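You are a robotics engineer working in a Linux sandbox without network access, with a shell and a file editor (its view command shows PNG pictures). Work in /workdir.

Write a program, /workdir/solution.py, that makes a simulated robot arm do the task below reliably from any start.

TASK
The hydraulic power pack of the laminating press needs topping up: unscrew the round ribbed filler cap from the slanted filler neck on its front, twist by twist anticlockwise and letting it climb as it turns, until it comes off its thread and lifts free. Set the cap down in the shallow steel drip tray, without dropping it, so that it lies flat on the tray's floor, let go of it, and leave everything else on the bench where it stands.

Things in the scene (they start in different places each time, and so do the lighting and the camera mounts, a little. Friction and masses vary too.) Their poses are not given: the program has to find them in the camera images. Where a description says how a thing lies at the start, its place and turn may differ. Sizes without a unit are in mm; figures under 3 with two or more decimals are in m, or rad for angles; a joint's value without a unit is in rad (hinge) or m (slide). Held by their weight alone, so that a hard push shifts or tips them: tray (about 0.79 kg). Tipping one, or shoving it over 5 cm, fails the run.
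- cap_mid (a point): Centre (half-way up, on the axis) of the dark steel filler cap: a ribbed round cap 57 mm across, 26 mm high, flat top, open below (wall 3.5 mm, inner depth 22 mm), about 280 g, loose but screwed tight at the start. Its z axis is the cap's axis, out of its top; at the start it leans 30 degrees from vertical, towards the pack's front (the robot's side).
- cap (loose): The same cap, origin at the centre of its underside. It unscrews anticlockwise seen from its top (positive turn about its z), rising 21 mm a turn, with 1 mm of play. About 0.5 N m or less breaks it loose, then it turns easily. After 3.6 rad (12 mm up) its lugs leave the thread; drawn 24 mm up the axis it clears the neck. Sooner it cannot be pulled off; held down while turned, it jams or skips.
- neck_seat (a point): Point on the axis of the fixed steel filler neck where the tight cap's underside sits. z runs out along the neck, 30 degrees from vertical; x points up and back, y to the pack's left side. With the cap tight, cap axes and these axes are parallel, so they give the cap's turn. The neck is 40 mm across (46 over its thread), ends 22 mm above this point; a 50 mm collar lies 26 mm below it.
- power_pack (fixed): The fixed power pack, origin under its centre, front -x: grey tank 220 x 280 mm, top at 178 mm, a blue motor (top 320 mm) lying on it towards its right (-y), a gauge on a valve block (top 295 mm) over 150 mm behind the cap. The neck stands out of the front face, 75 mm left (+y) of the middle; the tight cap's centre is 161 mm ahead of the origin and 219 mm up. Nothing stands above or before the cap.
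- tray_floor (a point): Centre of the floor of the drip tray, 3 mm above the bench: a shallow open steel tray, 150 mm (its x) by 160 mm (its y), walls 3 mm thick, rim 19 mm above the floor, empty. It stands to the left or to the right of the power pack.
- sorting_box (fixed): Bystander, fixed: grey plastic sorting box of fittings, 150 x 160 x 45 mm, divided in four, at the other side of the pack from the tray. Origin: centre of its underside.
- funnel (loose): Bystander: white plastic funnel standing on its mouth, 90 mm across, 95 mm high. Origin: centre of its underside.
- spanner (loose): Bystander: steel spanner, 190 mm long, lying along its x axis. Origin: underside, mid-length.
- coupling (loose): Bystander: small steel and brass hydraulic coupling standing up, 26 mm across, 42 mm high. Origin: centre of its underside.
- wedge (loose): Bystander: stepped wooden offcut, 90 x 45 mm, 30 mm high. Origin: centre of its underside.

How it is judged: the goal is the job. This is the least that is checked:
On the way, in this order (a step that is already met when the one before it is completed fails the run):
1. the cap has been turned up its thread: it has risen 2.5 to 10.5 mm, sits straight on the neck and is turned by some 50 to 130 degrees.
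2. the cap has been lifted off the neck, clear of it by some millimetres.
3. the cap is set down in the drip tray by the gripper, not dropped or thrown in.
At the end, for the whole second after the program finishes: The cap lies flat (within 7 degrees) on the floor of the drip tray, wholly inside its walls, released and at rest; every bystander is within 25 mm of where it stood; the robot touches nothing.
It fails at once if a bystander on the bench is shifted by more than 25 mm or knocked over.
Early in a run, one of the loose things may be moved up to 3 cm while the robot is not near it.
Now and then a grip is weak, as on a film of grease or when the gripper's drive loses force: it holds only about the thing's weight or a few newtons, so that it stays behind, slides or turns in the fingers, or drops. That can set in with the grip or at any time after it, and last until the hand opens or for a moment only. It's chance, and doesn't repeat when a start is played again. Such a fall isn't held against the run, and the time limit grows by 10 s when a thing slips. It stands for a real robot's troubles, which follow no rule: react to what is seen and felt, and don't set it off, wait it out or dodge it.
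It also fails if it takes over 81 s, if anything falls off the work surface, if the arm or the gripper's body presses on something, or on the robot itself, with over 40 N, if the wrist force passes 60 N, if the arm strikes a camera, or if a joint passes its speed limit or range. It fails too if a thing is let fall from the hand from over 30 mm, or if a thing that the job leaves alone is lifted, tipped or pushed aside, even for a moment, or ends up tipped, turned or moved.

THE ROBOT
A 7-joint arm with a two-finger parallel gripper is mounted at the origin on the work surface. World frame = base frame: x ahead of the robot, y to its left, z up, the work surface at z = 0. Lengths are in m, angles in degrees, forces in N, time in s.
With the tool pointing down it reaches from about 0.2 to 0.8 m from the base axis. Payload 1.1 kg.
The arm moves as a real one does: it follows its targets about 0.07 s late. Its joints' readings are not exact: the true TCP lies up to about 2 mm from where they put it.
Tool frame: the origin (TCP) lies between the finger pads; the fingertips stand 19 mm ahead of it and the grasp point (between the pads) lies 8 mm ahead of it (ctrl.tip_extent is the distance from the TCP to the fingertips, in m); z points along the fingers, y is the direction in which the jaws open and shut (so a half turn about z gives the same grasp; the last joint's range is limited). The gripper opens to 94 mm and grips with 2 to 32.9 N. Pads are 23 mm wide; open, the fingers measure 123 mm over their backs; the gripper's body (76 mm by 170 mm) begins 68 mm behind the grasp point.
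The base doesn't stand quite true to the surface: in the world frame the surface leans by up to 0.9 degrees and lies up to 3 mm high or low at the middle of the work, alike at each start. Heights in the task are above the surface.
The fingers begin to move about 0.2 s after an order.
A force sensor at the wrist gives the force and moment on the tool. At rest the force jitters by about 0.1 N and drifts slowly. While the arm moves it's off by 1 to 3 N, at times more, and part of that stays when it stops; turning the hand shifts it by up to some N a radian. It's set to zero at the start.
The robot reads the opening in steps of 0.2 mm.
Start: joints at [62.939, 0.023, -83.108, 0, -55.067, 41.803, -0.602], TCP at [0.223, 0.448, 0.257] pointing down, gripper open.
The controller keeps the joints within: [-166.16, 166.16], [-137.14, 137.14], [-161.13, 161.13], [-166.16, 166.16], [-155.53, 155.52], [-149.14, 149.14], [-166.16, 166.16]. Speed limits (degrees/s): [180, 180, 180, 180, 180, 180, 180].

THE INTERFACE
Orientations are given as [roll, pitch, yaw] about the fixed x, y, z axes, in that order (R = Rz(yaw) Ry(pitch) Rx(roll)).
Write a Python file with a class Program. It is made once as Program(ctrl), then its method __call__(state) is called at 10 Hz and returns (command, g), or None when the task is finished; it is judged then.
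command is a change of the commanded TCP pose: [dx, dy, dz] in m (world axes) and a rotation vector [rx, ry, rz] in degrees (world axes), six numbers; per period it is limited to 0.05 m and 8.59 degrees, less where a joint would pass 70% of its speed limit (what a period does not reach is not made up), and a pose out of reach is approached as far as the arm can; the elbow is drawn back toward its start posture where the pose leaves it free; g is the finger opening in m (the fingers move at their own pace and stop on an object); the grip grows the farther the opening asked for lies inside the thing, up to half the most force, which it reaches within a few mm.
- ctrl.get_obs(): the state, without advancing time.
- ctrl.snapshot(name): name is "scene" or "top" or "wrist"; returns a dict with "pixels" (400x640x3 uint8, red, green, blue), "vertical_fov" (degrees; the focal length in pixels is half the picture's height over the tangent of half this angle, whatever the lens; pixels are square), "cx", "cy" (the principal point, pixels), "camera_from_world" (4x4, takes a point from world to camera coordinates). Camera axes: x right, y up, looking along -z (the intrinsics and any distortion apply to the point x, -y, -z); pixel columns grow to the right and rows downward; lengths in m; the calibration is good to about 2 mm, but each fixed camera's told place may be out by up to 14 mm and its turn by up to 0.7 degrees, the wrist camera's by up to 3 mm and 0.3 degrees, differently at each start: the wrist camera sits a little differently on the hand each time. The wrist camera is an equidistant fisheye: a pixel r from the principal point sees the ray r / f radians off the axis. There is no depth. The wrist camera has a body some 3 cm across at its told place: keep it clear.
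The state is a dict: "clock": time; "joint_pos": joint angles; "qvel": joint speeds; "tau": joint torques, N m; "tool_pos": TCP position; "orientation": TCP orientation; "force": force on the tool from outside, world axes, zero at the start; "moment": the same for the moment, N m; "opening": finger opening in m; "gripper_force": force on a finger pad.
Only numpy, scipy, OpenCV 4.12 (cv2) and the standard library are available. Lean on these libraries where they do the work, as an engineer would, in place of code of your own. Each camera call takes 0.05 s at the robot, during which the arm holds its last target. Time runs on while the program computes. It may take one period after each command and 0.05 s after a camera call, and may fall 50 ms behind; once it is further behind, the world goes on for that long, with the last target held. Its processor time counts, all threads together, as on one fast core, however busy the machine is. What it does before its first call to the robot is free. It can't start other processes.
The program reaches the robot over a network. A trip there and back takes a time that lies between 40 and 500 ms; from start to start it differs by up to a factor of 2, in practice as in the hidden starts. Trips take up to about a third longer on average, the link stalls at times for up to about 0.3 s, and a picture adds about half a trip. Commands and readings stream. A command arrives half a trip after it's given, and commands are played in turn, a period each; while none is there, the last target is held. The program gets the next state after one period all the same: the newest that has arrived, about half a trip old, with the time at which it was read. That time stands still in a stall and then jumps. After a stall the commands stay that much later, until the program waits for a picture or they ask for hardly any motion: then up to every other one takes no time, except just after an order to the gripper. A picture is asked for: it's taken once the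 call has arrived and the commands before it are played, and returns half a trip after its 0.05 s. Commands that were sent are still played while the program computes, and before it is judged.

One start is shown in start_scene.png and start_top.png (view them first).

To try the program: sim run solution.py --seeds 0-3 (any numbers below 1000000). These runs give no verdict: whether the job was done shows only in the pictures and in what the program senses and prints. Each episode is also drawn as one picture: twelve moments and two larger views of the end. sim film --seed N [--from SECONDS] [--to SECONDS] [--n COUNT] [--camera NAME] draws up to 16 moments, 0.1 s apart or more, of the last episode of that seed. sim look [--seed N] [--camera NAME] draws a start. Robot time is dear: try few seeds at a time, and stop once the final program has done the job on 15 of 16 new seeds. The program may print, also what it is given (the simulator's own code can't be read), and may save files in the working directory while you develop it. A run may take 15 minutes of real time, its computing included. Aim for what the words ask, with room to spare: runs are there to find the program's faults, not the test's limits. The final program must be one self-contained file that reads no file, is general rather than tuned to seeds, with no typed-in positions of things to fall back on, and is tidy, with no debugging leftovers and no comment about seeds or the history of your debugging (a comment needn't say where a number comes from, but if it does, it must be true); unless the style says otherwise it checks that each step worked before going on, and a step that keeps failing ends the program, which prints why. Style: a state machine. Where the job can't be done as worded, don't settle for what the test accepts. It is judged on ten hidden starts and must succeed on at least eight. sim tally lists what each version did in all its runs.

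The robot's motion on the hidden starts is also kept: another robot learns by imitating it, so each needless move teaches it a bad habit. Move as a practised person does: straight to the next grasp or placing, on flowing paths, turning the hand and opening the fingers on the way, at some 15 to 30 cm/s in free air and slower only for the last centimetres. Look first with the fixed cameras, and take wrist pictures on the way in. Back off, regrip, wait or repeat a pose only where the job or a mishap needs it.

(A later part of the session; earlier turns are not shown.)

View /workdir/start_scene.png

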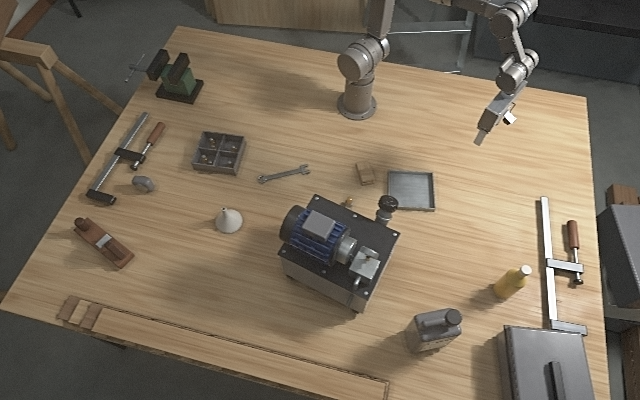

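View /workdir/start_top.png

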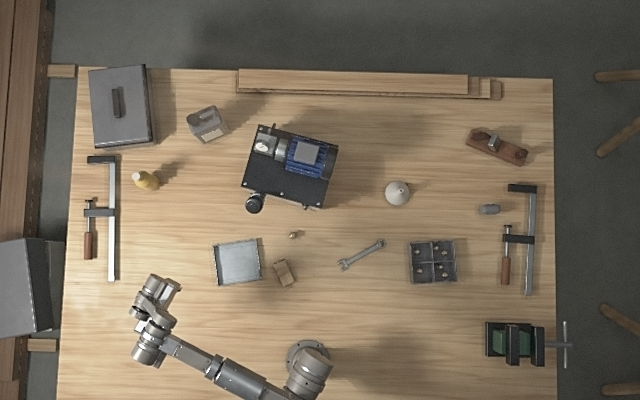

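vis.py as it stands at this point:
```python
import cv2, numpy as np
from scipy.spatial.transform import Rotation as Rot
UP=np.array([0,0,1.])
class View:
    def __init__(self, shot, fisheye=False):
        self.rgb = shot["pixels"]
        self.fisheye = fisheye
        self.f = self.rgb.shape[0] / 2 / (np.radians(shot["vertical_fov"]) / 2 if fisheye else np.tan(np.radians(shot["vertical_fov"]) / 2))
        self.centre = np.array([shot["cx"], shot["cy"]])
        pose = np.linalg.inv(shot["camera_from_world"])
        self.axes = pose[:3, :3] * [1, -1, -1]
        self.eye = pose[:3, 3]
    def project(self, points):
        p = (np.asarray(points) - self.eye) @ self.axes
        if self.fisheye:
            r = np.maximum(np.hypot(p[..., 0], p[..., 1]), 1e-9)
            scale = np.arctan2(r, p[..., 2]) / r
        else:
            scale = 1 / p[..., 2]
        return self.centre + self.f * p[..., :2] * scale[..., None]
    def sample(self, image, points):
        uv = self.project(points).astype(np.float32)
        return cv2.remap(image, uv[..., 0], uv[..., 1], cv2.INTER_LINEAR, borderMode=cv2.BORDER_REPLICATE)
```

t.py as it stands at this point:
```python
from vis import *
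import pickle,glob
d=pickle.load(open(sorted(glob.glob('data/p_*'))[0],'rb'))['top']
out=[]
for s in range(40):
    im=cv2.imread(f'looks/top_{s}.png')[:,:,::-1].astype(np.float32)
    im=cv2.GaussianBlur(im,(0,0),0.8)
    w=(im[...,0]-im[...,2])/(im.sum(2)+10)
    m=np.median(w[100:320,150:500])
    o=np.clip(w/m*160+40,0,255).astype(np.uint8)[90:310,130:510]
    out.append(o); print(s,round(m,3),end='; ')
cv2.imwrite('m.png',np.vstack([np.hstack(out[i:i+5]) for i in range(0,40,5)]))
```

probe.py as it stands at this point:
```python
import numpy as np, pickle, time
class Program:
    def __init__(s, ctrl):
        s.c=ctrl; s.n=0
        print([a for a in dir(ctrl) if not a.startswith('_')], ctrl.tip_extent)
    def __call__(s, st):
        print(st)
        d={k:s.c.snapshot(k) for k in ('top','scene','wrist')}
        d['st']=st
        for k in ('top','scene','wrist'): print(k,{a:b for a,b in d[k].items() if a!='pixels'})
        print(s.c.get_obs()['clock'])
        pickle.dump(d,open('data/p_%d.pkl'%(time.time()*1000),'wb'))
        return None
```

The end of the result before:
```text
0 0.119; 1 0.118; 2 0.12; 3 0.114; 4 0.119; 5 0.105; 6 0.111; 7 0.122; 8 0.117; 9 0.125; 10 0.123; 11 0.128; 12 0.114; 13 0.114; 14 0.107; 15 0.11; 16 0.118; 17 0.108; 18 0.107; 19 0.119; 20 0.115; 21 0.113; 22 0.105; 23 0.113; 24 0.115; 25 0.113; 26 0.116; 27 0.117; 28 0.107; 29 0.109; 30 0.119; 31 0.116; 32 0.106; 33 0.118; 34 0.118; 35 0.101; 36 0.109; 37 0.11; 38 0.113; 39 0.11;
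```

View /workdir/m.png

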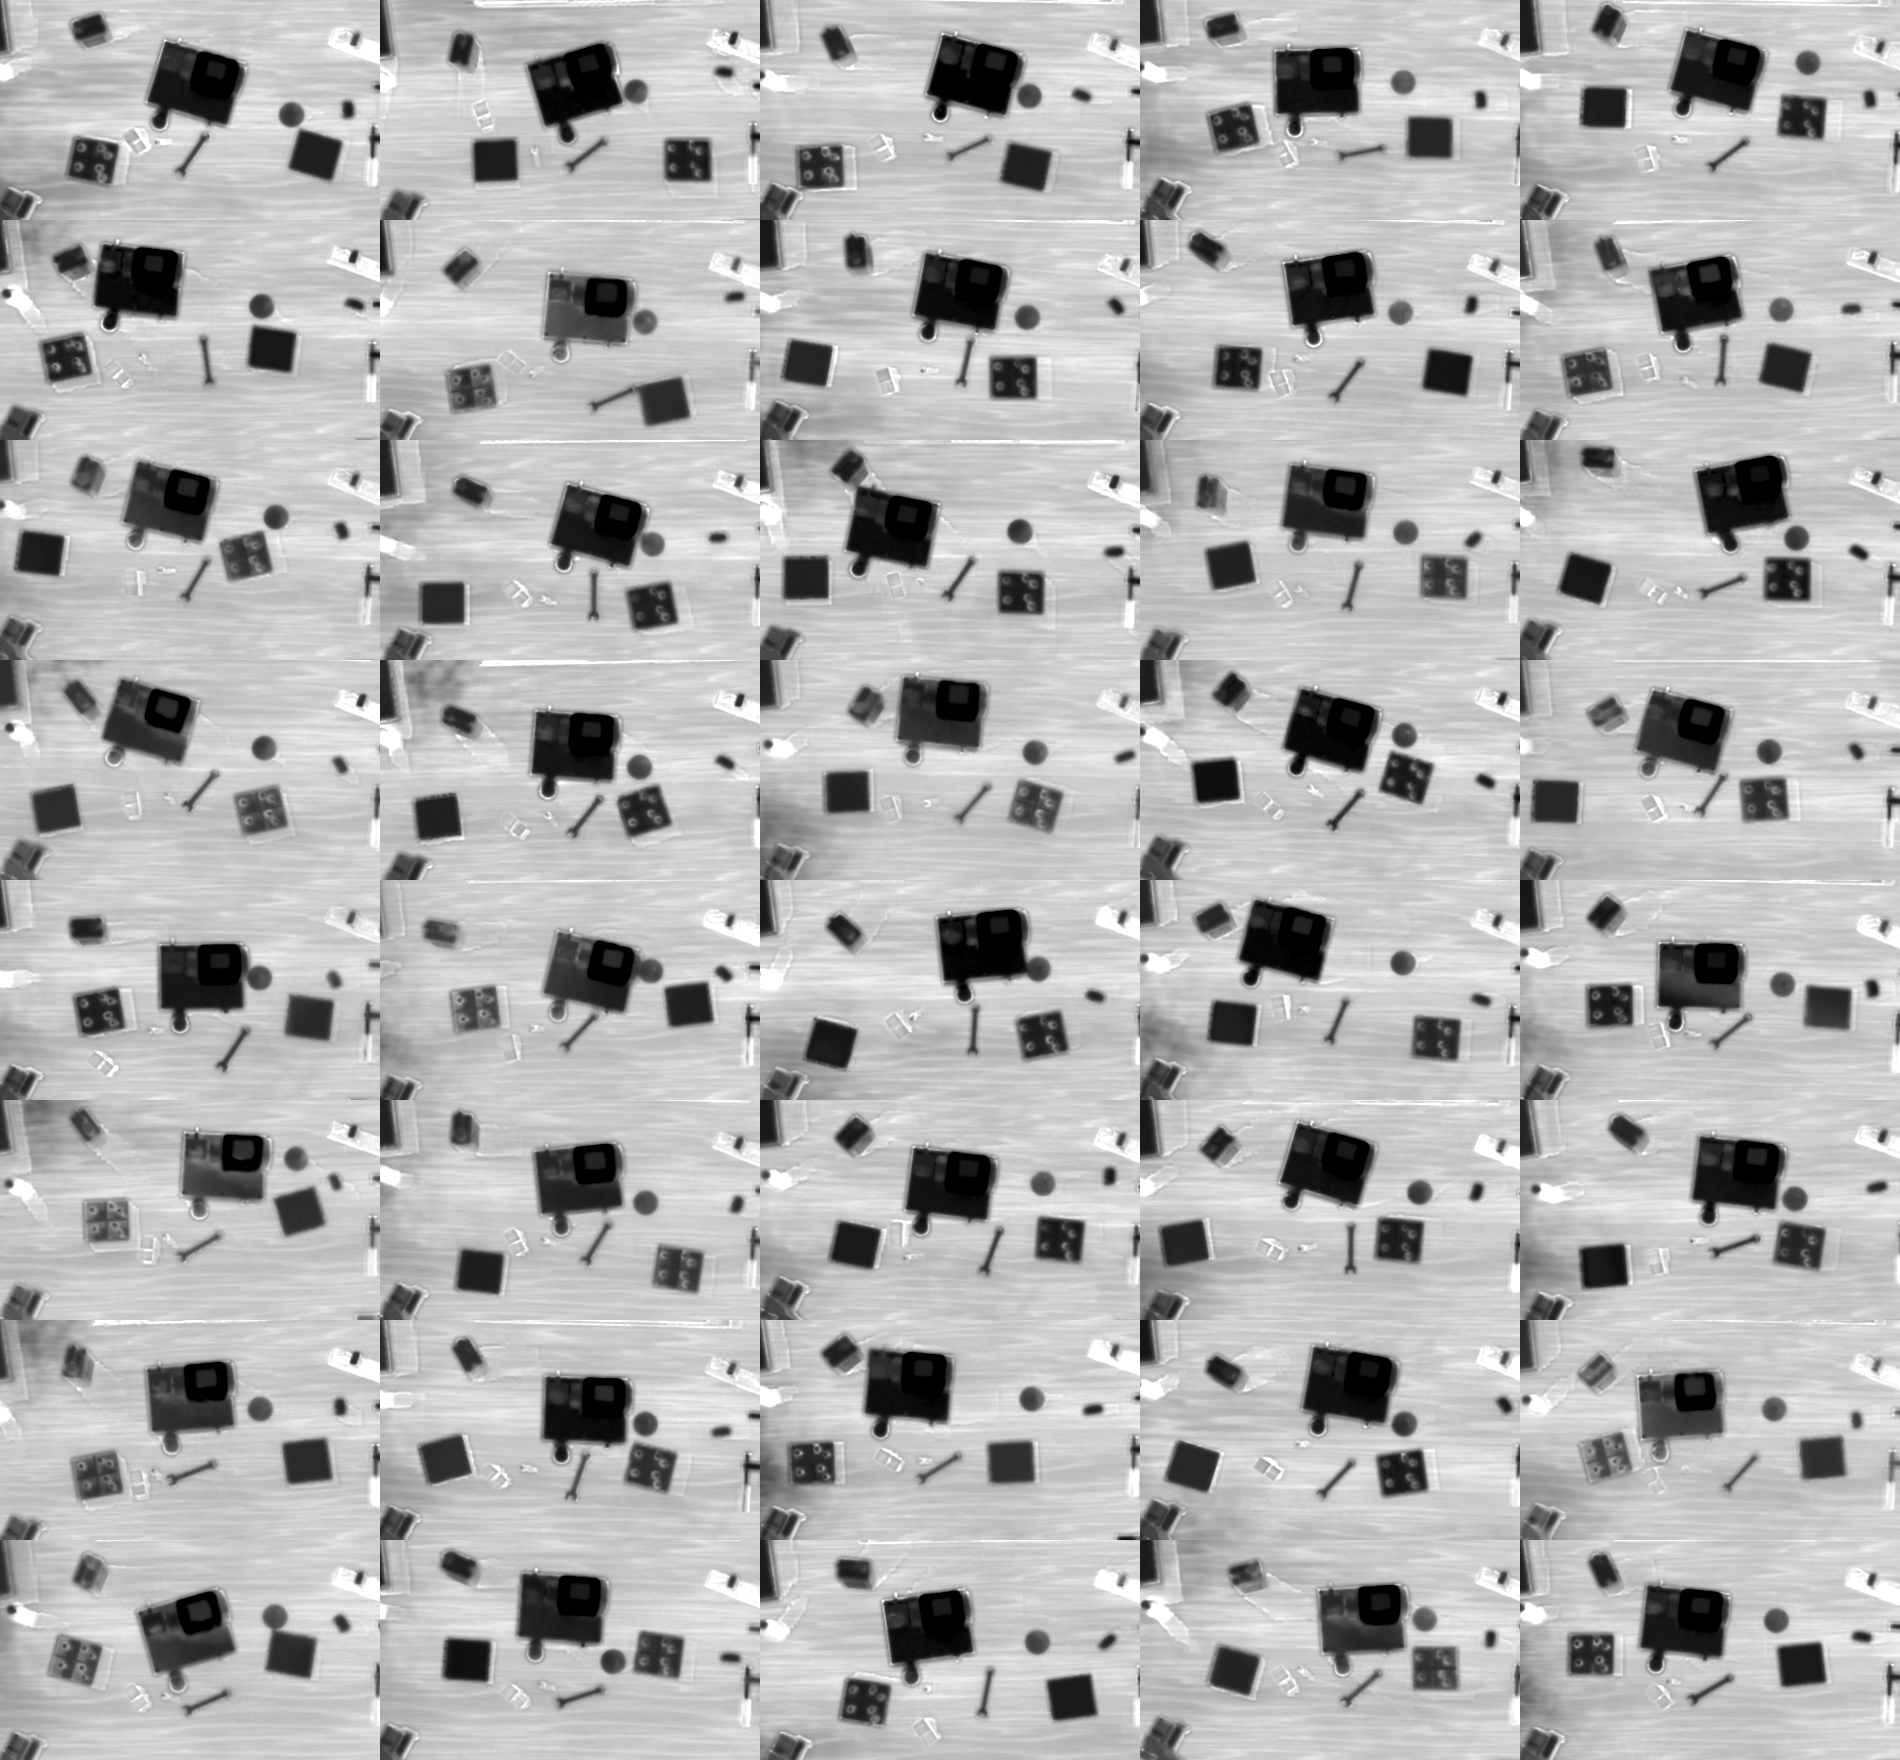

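```bash
cd /workdir; cat >> vis.py <<'E'

from scipy.optimize import least_squares
LID_SIZE=np.array([.22,.28]); LID_Z=.178
CAP_IN_PACK=np.array([-.161,.075,.219]); NECK_LEAN=np.radians(30)
TRAY_SIZE=np.array([.15,.16]); TRAY_RIM_Z=.022
def yawed(a): return Rot.from_rotvec([0,0,a])
def warmth(rgb):
    im = cv2.GaussianBlur(rgb.astype(np.float32), (0, 0), 0.8)
    return (im[..., 0] - im[..., 2]) / (im.sum(axis=2) + 10)
def plane_grid(xr, yr, z, step):
    x, y = np.meshgrid(np.arange(*xr, step), np.arange(*yr, step), indexing="ij")
    return np.dstack([x, y, np.full_like(x, z)])
def greyness(view, grid):
    w = view.sample(warmth(view.rgb), grid)
    return np.clip((0.8 - w / np.median(w)) / 0.3, 0, 1).astype(np.float32)
def match_rect(grey, grid, size, yaws, step):
    half = int((np.hypot(*size) / 2 + 0.02) / step)
    cells = np.dstack(np.mgrid[-half:half + 1, -half:half + 1]) * step
    best=None
    for yaw in yaws:
        local = cells @ yawed(yaw).as_matrix()[:2, :2]
        d = (np.abs(local) - size / 2).max(axis=2)
        t = np.clip(-d / step, -1, 1) * (np.abs(d) < 0.025)
        t = (t / t[t > 0].sum()).astype(np.float32)
        yield yaw, cv2.filter2D(grey, -1, t, borderType=cv2.BORDER_REPLICATE)
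def find_pack(view):
    step=.005
    grid = plane_grid((.2, 1.0), (-.6, .6), LID_Z, step)
    blue = cv2.blur((view.sample(warmth(view.rgb), grid) < -0.12).astype(np.float32), (25, 25))
    i, j = np.unravel_index(blue.argmax(), blue.shape)
    motor = grid[i, j]
    grid = plane_grid(motor[0] + np.array([-.32, .24]), motor[1] + np.array([-.24, .34]), LID_Z, step)
    grey = greyness(view, grid)
    yaw, score = max(match_rect(grey, grid, LID_SIZE, np.radians(np.arange(-40, 41, 2)), step), key=lambda m: m[1].max())
    i, j = np.unravel_index(score.argmax(), score.shape)
    return np.array([*grid[i, j, :2], yaw]), score.max(), blue.max()
def find_tray(view):
    step=.004
    grid = plane_grid((.1, .85), (-.7, .7), TRAY_RIM_Z, step)
    mask = (greyness(view, grid) > .5).astype(np.uint8)
    mask = cv2.morphologyEx(mask, cv2.MORPH_OPEN, np.ones((9,9),np.uint8))
    w=view.sample(warmth(view.rgb), grid)
    out=[]
    for c in cv2.findContours(mask, cv2.RETR_EXTERNAL, cv2.CHAIN_APPROX_SIMPLE)[0]:
        (j, i), sides, ang = cv2.minAreaRect(c)
        sides=np.array(sides)*step
        if np.abs(sides-.155).max()<.035:
            out.append((round(float(w[int(i)-12:int(i)+13,int(j)-12:int(j)+13].std()),4), grid[int(i),int(j)].round(3), sides.round(3)))
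    return sorted(out,key=lambda o:o[0])
E
cat > t.py <<'E'
from vis import *
import pickle,glob,time
d=pickle.load(open(sorted(glob.glob('data/p_*'))[0],'rb'))['top']
out=[]
for s in range(40):
    im=cv2.imread(f'looks/top_{s}.png'); d['pixels']=im[:,:,::-1].copy(); v=View(d)
    t=time.process_time();p,sc,b=find_pack(v); tr=find_tray(v); t=time.process_time()-t
    print(s,p.round(3),round(sc,2),round(b,2),round(t,2),tr)
    c=yawed(p[2]).apply([[a*.11,b*.14,.178] for a,b in((1,1),(1,-1),(-1,-1),(-1,1))]+[CAP_IN_PACK])+[*p[:2],0]
    uv=v.project(c); cv2.polylines(im,[(uv[:4]*16).astype(np.int32)],True,(0,255,0),1,cv2.LINE_AA,4); cv2.circle(im,uv[4].round().astype(int),2,(0,0,255),-1)
    if tr: cv2.circle(im,v.project(tr[0][1]).astype(int),3,(0,0,255),-1)
    out.append(im[90:310,130:510])
cv2.imwrite('m.png',np.vstack([np.hstack(out[i:i+5]) for i in range(0,40,5)]))
E
python3 t.py
```

View /workdir/m.png

```text
0 [ 0.64  -0.05  -0.314] 0.77 0.49 0.63 [(0.0004, array([ 0.388, -0.476,  0.022]), array([0.166, 0.154])), (0.0203, array([0.38 , 0.328, 0.022]), array([0.173, 0.161]))]
1 [ 0.635 -0.045  0.244] 0.75 0.38 0.63 [(0.0004, array([0.384, 0.248, 0.022]), array([0.156, 0.164])), (0.0175, array([ 0.372, -0.444,  0.022]), array([0.156, 0.168])), (0.0196, array([0.188, 0.592, 0.022]), array([0.176, 0.136]))]
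2 [ 0.665 -0.11  -0.314] 0.77 0.44 0.61 [(0.0005, array([ 0.352, -0.296,  0.022]), array([0.167, 0.154])), (0.023, array([0.364, 0.448, 0.022]), array([0.157, 0.173]))]
3 [0.645 0.015 0.   ] 0.83 0.56 0.62 [(0.0004, array([ 0.456, -0.384,  0.022]), array([0.152, 0.164])), (0.0168, array([0.5  , 0.328, 0.022]), array([0.157, 0.17 ]))]
4 [ 0.68  -0.055 -0.279] 0.82 0.47 0.62 [(0.0006, array([0.58 , 0.36 , 0.022]), array([0.152, 0.164])), (0.0158, array([ 0.528, -0.36 ,  0.022]), array([0.168, 0.154]))]
5 [ 0.72   0.145 -0.14 ] 0.77 0.53 0.6 [(0.0005, array([ 0.484, -0.32 ,  0.022]), array([0.168, 0.155])), (0.0198, array([0.468, 0.424, 0.022]), array([0.161, 0.173]))]
6 [ 0.62  -0.09  -0.105] 0.78 0.03 0.59 [(0.0006, array([ 0.296, -0.356,  0.022]), array([0.153, 0.17 ])), (0.015, array([0.356, 0.332, 0.022]), array([0.155, 0.171])), (0.0251, array([0.184, 0.624, 0.022]), array([0.172, 0.14 ]))]
7 [ 0.675 -0.065 -0.209] 0.75 0.5 0.62 [(0.0005, array([0.452, 0.496, 0.022]), array([0.17 , 0.156])), (0.0183, array([ 0.384, -0.248,  0.022]), array([0.152, 0.168]))]
8 [ 0.69  -0.025  0.105] 0.77 0.45 0.61 [(0.0006, array([ 0.4  , -0.448,  0.022]), array([0.169, 0.155])), (0.0165, array([0.428, 0.312, 0.022]), array([0.174, 0.157]))]
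9 [0.67 0.02 0.14] 0.78 0.4 0.63 [(0.0007, array([ 0.42 , -0.296,  0.022]), array([0.167, 0.154])), (0.0155, array([0.416, 0.42 , 0.022]), array([0.157, 0.17 ])), (0.0185, array([0.184, 0.592, 0.022]), array([0.172, 0.132]))]
10 [ 0.715  0.04  -0.244] 0.85 0.35 0.61 [(0.0017, array([0.56 , 0.52 , 0.022]), array([0.171, 0.158])), (0.0184, array([ 0.532, -0.228,  0.022]), array([0.154, 0.168]))]
11 [ 0.63  -0.12  -0.314] 0.77 0.44 0.64 [(0.0002, array([0.38 , 0.444, 0.022]), array([0.152, 0.168])), (0.0174, array([ 0.352, -0.316,  0.022]), array([0.157, 0.17 ])), (0.0226, array([0.188, 0.576, 0.022]), array([0.18 , 0.132]))]
12 [ 0.63   0.165 -0.244] 0.77 0.39 0.69 [(0.0003, array([0.472, 0.5  , 0.022]), array([0.156, 0.168])), (0.0174, array([ 0.404, -0.276,  0.022]), array([0.16 , 0.168]))]
13 [ 0.715 -0.02  -0.175] 0.77 0.15 0.68 [(0.0005, array([0.512, 0.336, 0.022]), array([0.157, 0.167])), (0.0156, array([ 0.452, -0.436,  0.022]), array([0.168, 0.155])), (0.0159, array([0.188, 0.592, 0.022]), array([0.134, 0.182]))]
14 [ 0.735 -0.135  0.175] 0.68 0.51 0.66 [(0.0004, array([0.468, 0.428, 0.022]), array([0.171, 0.158])), (0.0176, array([ 0.448, -0.304,  0.022]), array([0.17, 0.16]))]
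15 [ 0.045 -0.605  0.   ] 0.27 0.0 0.69 [(0.0005, array([0.428, 0.464, 0.022]), array([0.158, 0.167])), (0.0153, array([ 0.408, -0.28 ,  0.022]), array([0.155, 0.168]))]
16 [ 0.63  -0.04  -0.105] 0.82 0.56 0.44 [(0.0003, array([0.4  , 0.456, 0.022]), array([0.159, 0.167])), (0.0183, array([0.18 , 0.576, 0.022]), array([0.138, 0.17 ])), (0.019, array([ 0.408, -0.288,  0.022]), array([0.159, 0.171]))]
17 [ 0.745  0.    -0.105] 0.75 0.23 0.52 [(0.0008, array([0.488, 0.348, 0.022]), array([0.152, 0.164])), (0.0176, array([ 0.424, -0.332,  0.022]), array([0.168, 0.157]))]
18 [ 0.685 -0.03  -0.314] 0.8 0.46 0.53 [(0.0004, array([0.532, 0.388, 0.022]), array([0.158, 0.168])), (0.0167, array([ 0.528, -0.304,  0.022]), array([0.167, 0.158]))]
19 [ 0.685  0.06  -0.279] 0.82 0.36 0.47 [(0.0002, array([0.456, 0.536, 0.022]), array([0.172, 0.157])), (0.0181, array([ 0.452, -0.22 ,  0.022]), array([0.153, 0.166])), (0.0216, array([0.184, 0.616, 0.022]), array([0.14, 0.18]))]
20 [ 0.595 -0.065  0.   ] 0.76 0.5 0.46 [(0.0017, array([ 0.452, -0.456,  0.022]), array([0.166, 0.155])), (0.0178, array([0.192, 0.616, 0.022]), array([0.188, 0.144])), (0.0191, array([0.488, 0.304, 0.022]), array([0.158, 0.172]))]
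21 [ 0.61  -0.095 -0.244] 0.75 0.32 0.45 [(0.0005, array([ 0.496, -0.456,  0.022]), array([0.153, 0.164])), (0.017, array([0.5  , 0.312, 0.022]), array([0.153, 0.159])), (0.0207, array([0.172, 0.624, 0.022]), array([0.126, 0.167]))]
22 [ 0.695 -0.135  0.035] 0.59 0.48 0.48 [(0.0019, array([0.368, 0.412, 0.022]), array([0.173, 0.166])), (0.0186, array([ 0.388, -0.356,  0.022]), array([0.158, 0.175]))]
23 [ 0.72   0.12  -0.279] 0.82 0.46 0.46 [(0.0014, array([0.448, 0.328, 0.022]), array([0.17 , 0.156])), (0.0079, array([0.412, 0.588, 0.022]), array([0.167, 0.133])), (0.0155, array([ 0.376, -0.404,  0.022]), array([0.171, 0.154]))]
24 [ 0.6    0.005 -0.07 ] 0.8 0.52 0.47 [(0.0043, array([ 0.488, -0.452,  0.022]), array([0.166, 0.151])), (0.0165, array([0.512, 0.34 , 0.022]), array([0.152, 0.168])), (0.0201, array([0.192, 0.592, 0.022]), array([0.188, 0.144]))]
25 [ 0.08 -0.6   0.  ] 0.26 0.0 0.52 [(0.0011, array([ 0.548, -0.424,  0.022]), array([0.15 , 0.162])), (0.0168, array([0.524, 0.272, 0.022]), array([0.14 , 0.148]))]
26 [ 0.655 -0.055  0.07 ] 0.8 0.13 0.5 [(0.0004, array([0.348, 0.304, 0.022]), array([0.168, 0.154])), (0.0162, array([ 0.34 , -0.412,  0.022]), array([0.169, 0.153]))]
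27 [ 0.635 -0.03  -0.14 ] 0.82 0.48 0.48 [(0.0003, array([0.44 , 0.32 , 0.022]), array([0.171, 0.157])), (0.0165, array([ 0.444, -0.42 ,  0.022]), array([0.172, 0.158]))]
28 [ 0.7   -0.02  -0.314] 0.8 0.42 0.48 [(0.0004, array([0.448, 0.508, 0.022]), array([0.161, 0.176])), (0.0135, array([ 0.444, -0.276,  0.022]), array([0.169, 0.157]))]
29 [ 0.675 -0.12  -0.14 ] 0.74 0.49 0.5 [(0.0025, array([0.364, 0.364, 0.022]), array([0.157, 0.173])), (0.0138, array([ 0.424, -0.348,  0.022]), array([0.173, 0.158])), (0.0188, array([0.18 , 0.584, 0.022]), array([0.164, 0.144]))]
30 [ 0.66  -0.03   0.035] 0.78 0.17 0.46 [(0.0004, array([ 0.44 , -0.448,  0.022]), array([0.157, 0.167])), (0.0149, array([0.404, 0.312, 0.022]), array([0.158, 0.17 ])), (0.0167, array([0.176, 0.6  , 0.022]), array([0.156, 0.136]))]
31 [ 0.615 -0.075 -0.07 ] 0.78 0.52 0.55 [(0.0008, array([0.464, 0.432, 0.022]), array([0.155, 0.17 ])), (0.0173, array([ 0.416, -0.316,  0.022]), array([0.167, 0.155]))]
32 [ 0.705  0.11  -0.105] 0.74 0.52 0.6 [(0.0004, array([ 0.44 , -0.244,  0.022]), array([0.152, 0.164]))]
33 [ 0.7   -0.095 -0.209] 0.69 0.52 0.47 [(0.0002, array([0.436, 0.476, 0.022]), array([0.168, 0.158])), (0.0191, array([ 0.4  , -0.284,  0.022]), array([0.155, 0.171]))]
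34 [0.635 0.07  0.07 ] 0.84 0.11 0.47 [(0.0008, array([ 0.452, -0.432,  0.022]), array([0.148, 0.16 ])), (0.0188, array([0.468, 0.344, 0.022]), array([0.15 , 0.153]))]
35 [ 0.05 -0.62 -0.07] 0.28 0.0 0.48 [(0.0015, array([ 0.536, -0.392,  0.022]), array([0.168, 0.155])), (0.0154, array([0.18 , 0.6  , 0.022]), array([0.127, 0.168])), (0.0167, array([0.532, 0.392, 0.022]), array([0.17 , 0.154]))]
36 [ 0.69   0.    -0.105] 0.74 0.32 0.55 [(0.0008, array([0.532, 0.348, 0.022]), array([0.173, 0.157])), (0.0147, array([ 0.536, -0.348,  0.022]), array([0.17 , 0.155]))]
37 [0.63  0.045 0.14 ] 0.79 0.47 0.55 [(0.0004, array([ 0.38 , -0.46 ,  0.022]), array([0.155, 0.168])), (0.016, array([0.376, 0.284, 0.022]), array([0.172, 0.159])), (0.016, array([0.18 , 0.6  , 0.022]), array([0.164, 0.188]))]
38 [ 0.65  -0.135  0.   ] 0.78 0.16 0.52 [(0.0007, array([0.496, 0.324, 0.022]), array([0.166, 0.156])), (0.0156, array([ 0.488, -0.404,  0.022]), array([0.152, 0.16 ]))]
39 [ 0.65  0.06 -0.14] 0.83 0.52 0.51 [(0.0005, array([ 0.5  , -0.356,  0.022]), array([0.153, 0.166])), (0.0187, array([0.556, 0.408, 0.022]), array([0.152, 0.168])), (0.021, array([0.188, 0.6  , 0.022]), array([0.136, 0.184]))]
```

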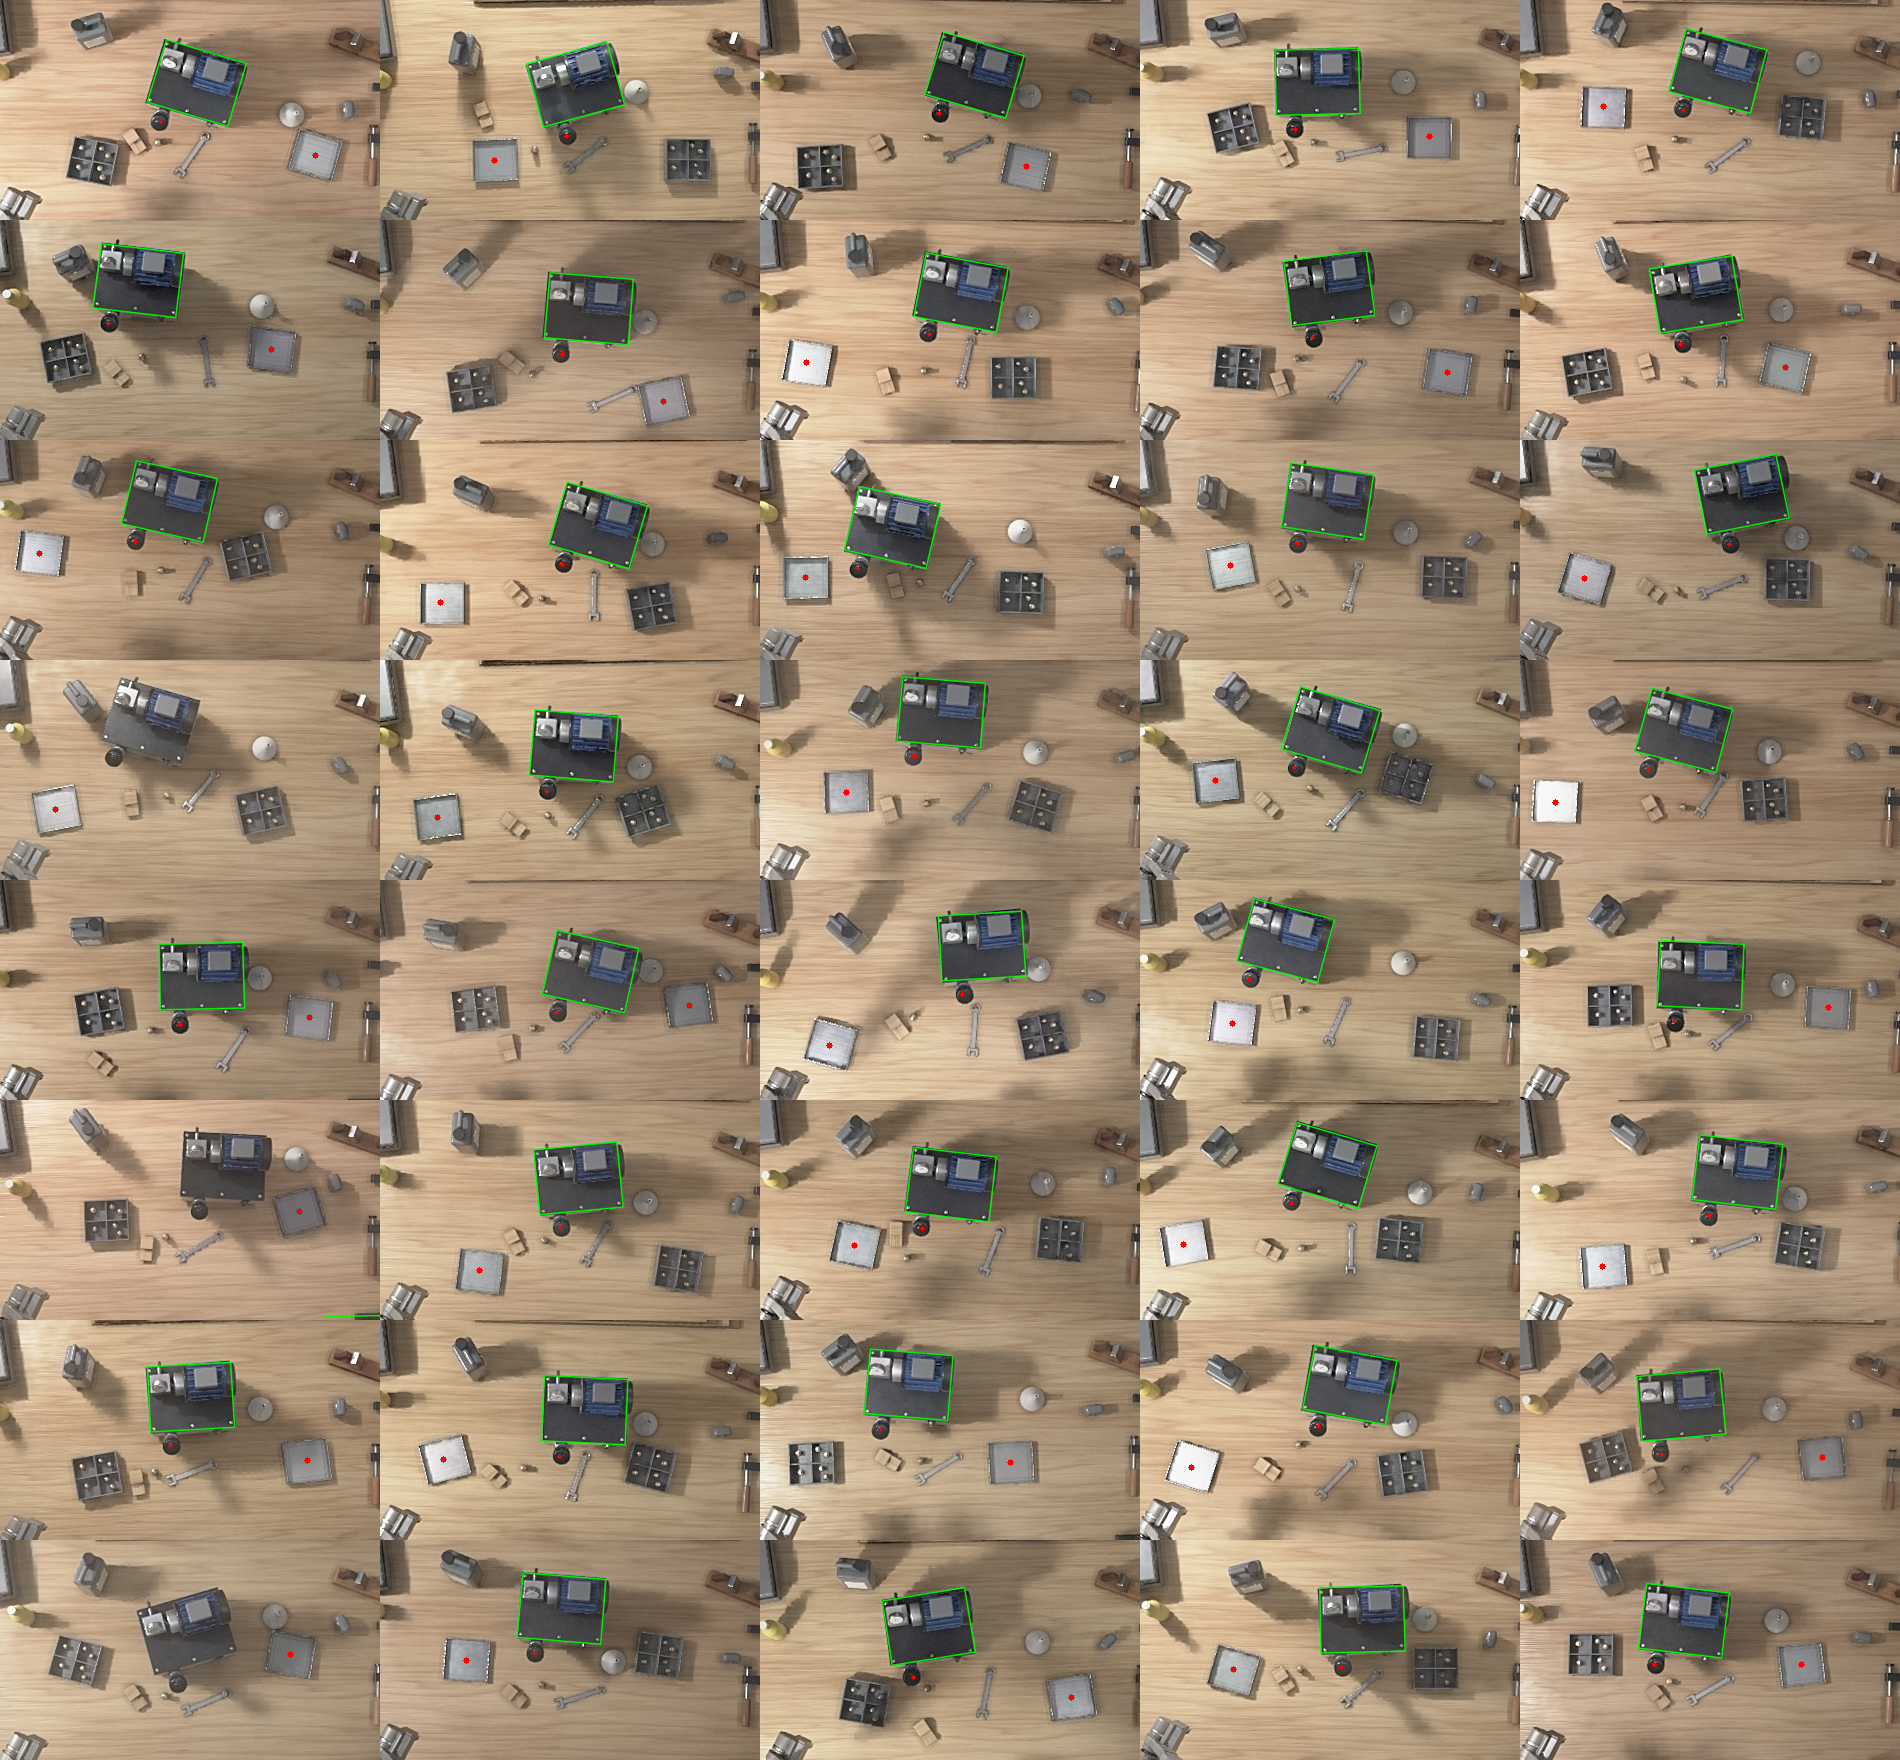

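```bash
cd /workdir; sed -i 's/blue = cv2.blur((view.sample(warmth(view.rgb), grid) < -0.12).astype(np.float32), (25, 25))/blue = -cv2.blur(view.sample(warmth(view.rgb), grid), (25, 25))/; s/np.arange(-40, 41, 2)/np.arange(-30, 31, 3)/' vis.py
cat vis.py > probe.py; cat >> probe.py <<'E'
import pickle,time
class Program:
    def __init__(s,c):
        s.c=c; s.log=[]; s.shots=[]; s.g=.094; s.gen=s.run()
    def __call__(s,st):
        s.st=st; r=next(s.gen,None); s.log.append((st,s.p.copy(),s.R.as_rotvec(),s.g))
        if r is None: pickle.dump((s.log,s.shots),open('data/q_%d.pkl'%(time.time()*1000),'wb'))
        return r
    def snap(s,n):
        d=s.c.snapshot(n); s.shots.append((n,d,s.c.get_obs())); return d
    def move(s,p,R,T):
        p0,R0=s.p,s.R; rv=(R*R0.inv()).as_rotvec(); n=int(T*10)
        for k in range(1,n+1):
            u=k/n; u=u**3*(10-15*u+6*u*u)
            pn=p0+(p-p0)*u+UP*0; Rn=Rot.from_rotvec(rv*u)*R0
            c=np.r_[pn-s.p,(Rn*s.R.inv()).as_rotvec(degrees=True)]; s.p,s.R=pn,Rn
            yield c,s.g
    def wait(s,n):
        for _ in range(n): yield np.zeros(6),s.g
    def run(s):
        s.p=s.st['tool_pos'].copy(); s.R=Rot.from_euler('xyz',s.st['orientation'],degrees=True)
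        pk,sc,_=find_pack(View(s.snap('top')))
        cap=yawed(pk[2]).apply(CAP_IN_PACK)+[*pk[:2],0]; print(pk,cap)
        N=yawed(pk[2])*Rot.from_rotvec([0,-NECK_LEAN,0]); ax=N.apply(UP)
        H=lambda a:N*yawed(np.radians(a))*Rot.from_rotvec([0,np.pi,0])
        yield from s.move(cap+ax*.125,H(-15),2.5)
        s.snap('wrist')
        yield from s.wait(5)
        s.snap('wrist')
        yield from s.move(cap+ax*.125,H(100),2.5)
        yield from s.wait(5)
        s.snap('wrist'); s.snap('top')
E
sim run probe.py --seeds 0-3
python3 -c "
import pickle,glob,cv2,numpy as np
r=[]
for f in sorted(glob.glob('data/q_*')):
    l,s=pickle.load(open(f,'rb')); r.append(np.hstack([x[1]['pixels'] for x in (s[1],s[3],s[4])])); print(l[-1][0]['joint_pos'].round(),[round(x[2]['clock'],2) for x in s])
cv2.imwrite('m.png',np.vstack(r)[:,:,::-1])"
```

View /workdir/m.png

```text
seed 0: ran (8.22 s, 0.07 s of it while the program computed)
  peaks (forces smoothed over 0.04 s; joint_speed as a share of its limit): {'wrist_N': 0.66, 'joint_speed': 0.48}
  printed:
    [ 0.65       -0.075      -0.31415927] [0.52005618 0.04608097 0.219     ]
seed 1: ran (8.16 s, 0.07 s of it while the program computed)
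  peaks (forces smoothed over 0.04 s; joint_speed as a share of its limit): {'wrist_N': 0.55, 'joint_speed': 0.48}
  printed:
    [ 0.635      -0.045       0.20943951] [ 0.46192486 -0.00511271  0.219     ]
seed 2: ran (8.72 s, 0.15 s of it while the program computed)
  peaks (forces smoothed over 0.04 s; joint_speed as a share of its limit): {'wrist_N': 0.58, 'joint_speed': 0.48}
  printed:
    [ 0.69       -0.13       -0.26179939] [ 0.55389737 -0.0158857   0.219     ]
seed 3: ran (8.44 s, 0.13 s of it while the program computed)
  peaks (forces smoothed over 0.04 s; joint_speed as a share of its limit): {'wrist_N': 0.54, 'joint_speed': 0.48}
  printed:
    [0.635 0.005 0.   ] [0.474 0.08  0.219]
seed 0 drawn, picture: /workdir/pics/film_6_0.png
seed 1 drawn, picture: /workdir/pics/film_6_1.png
seed 2 drawn, picture: /workdir/pics/film_6_2.png
seed 3 drawn, picture: /workdir/pics/film_6_3.png
4 run
[ -17.  -43. -111.   14.  -60.   25. -127.] [0.12, 2.85, 3.51, 6.67, 6.82]
[   8.  -26. -102.  -12.  -54.   22.  -77.] [0.23, 3.08, 3.85, 7.16, 7.34]
[  19.  -39. -109.   -9.  -60.   21.  -82.] [0.14, 2.98, 3.68, 6.9, 7.1]
[  23.  -28. -103.  -19.  -57.   24.  -60.] [0.12, 2.89, 3.53, 6.73, 6.89]
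```

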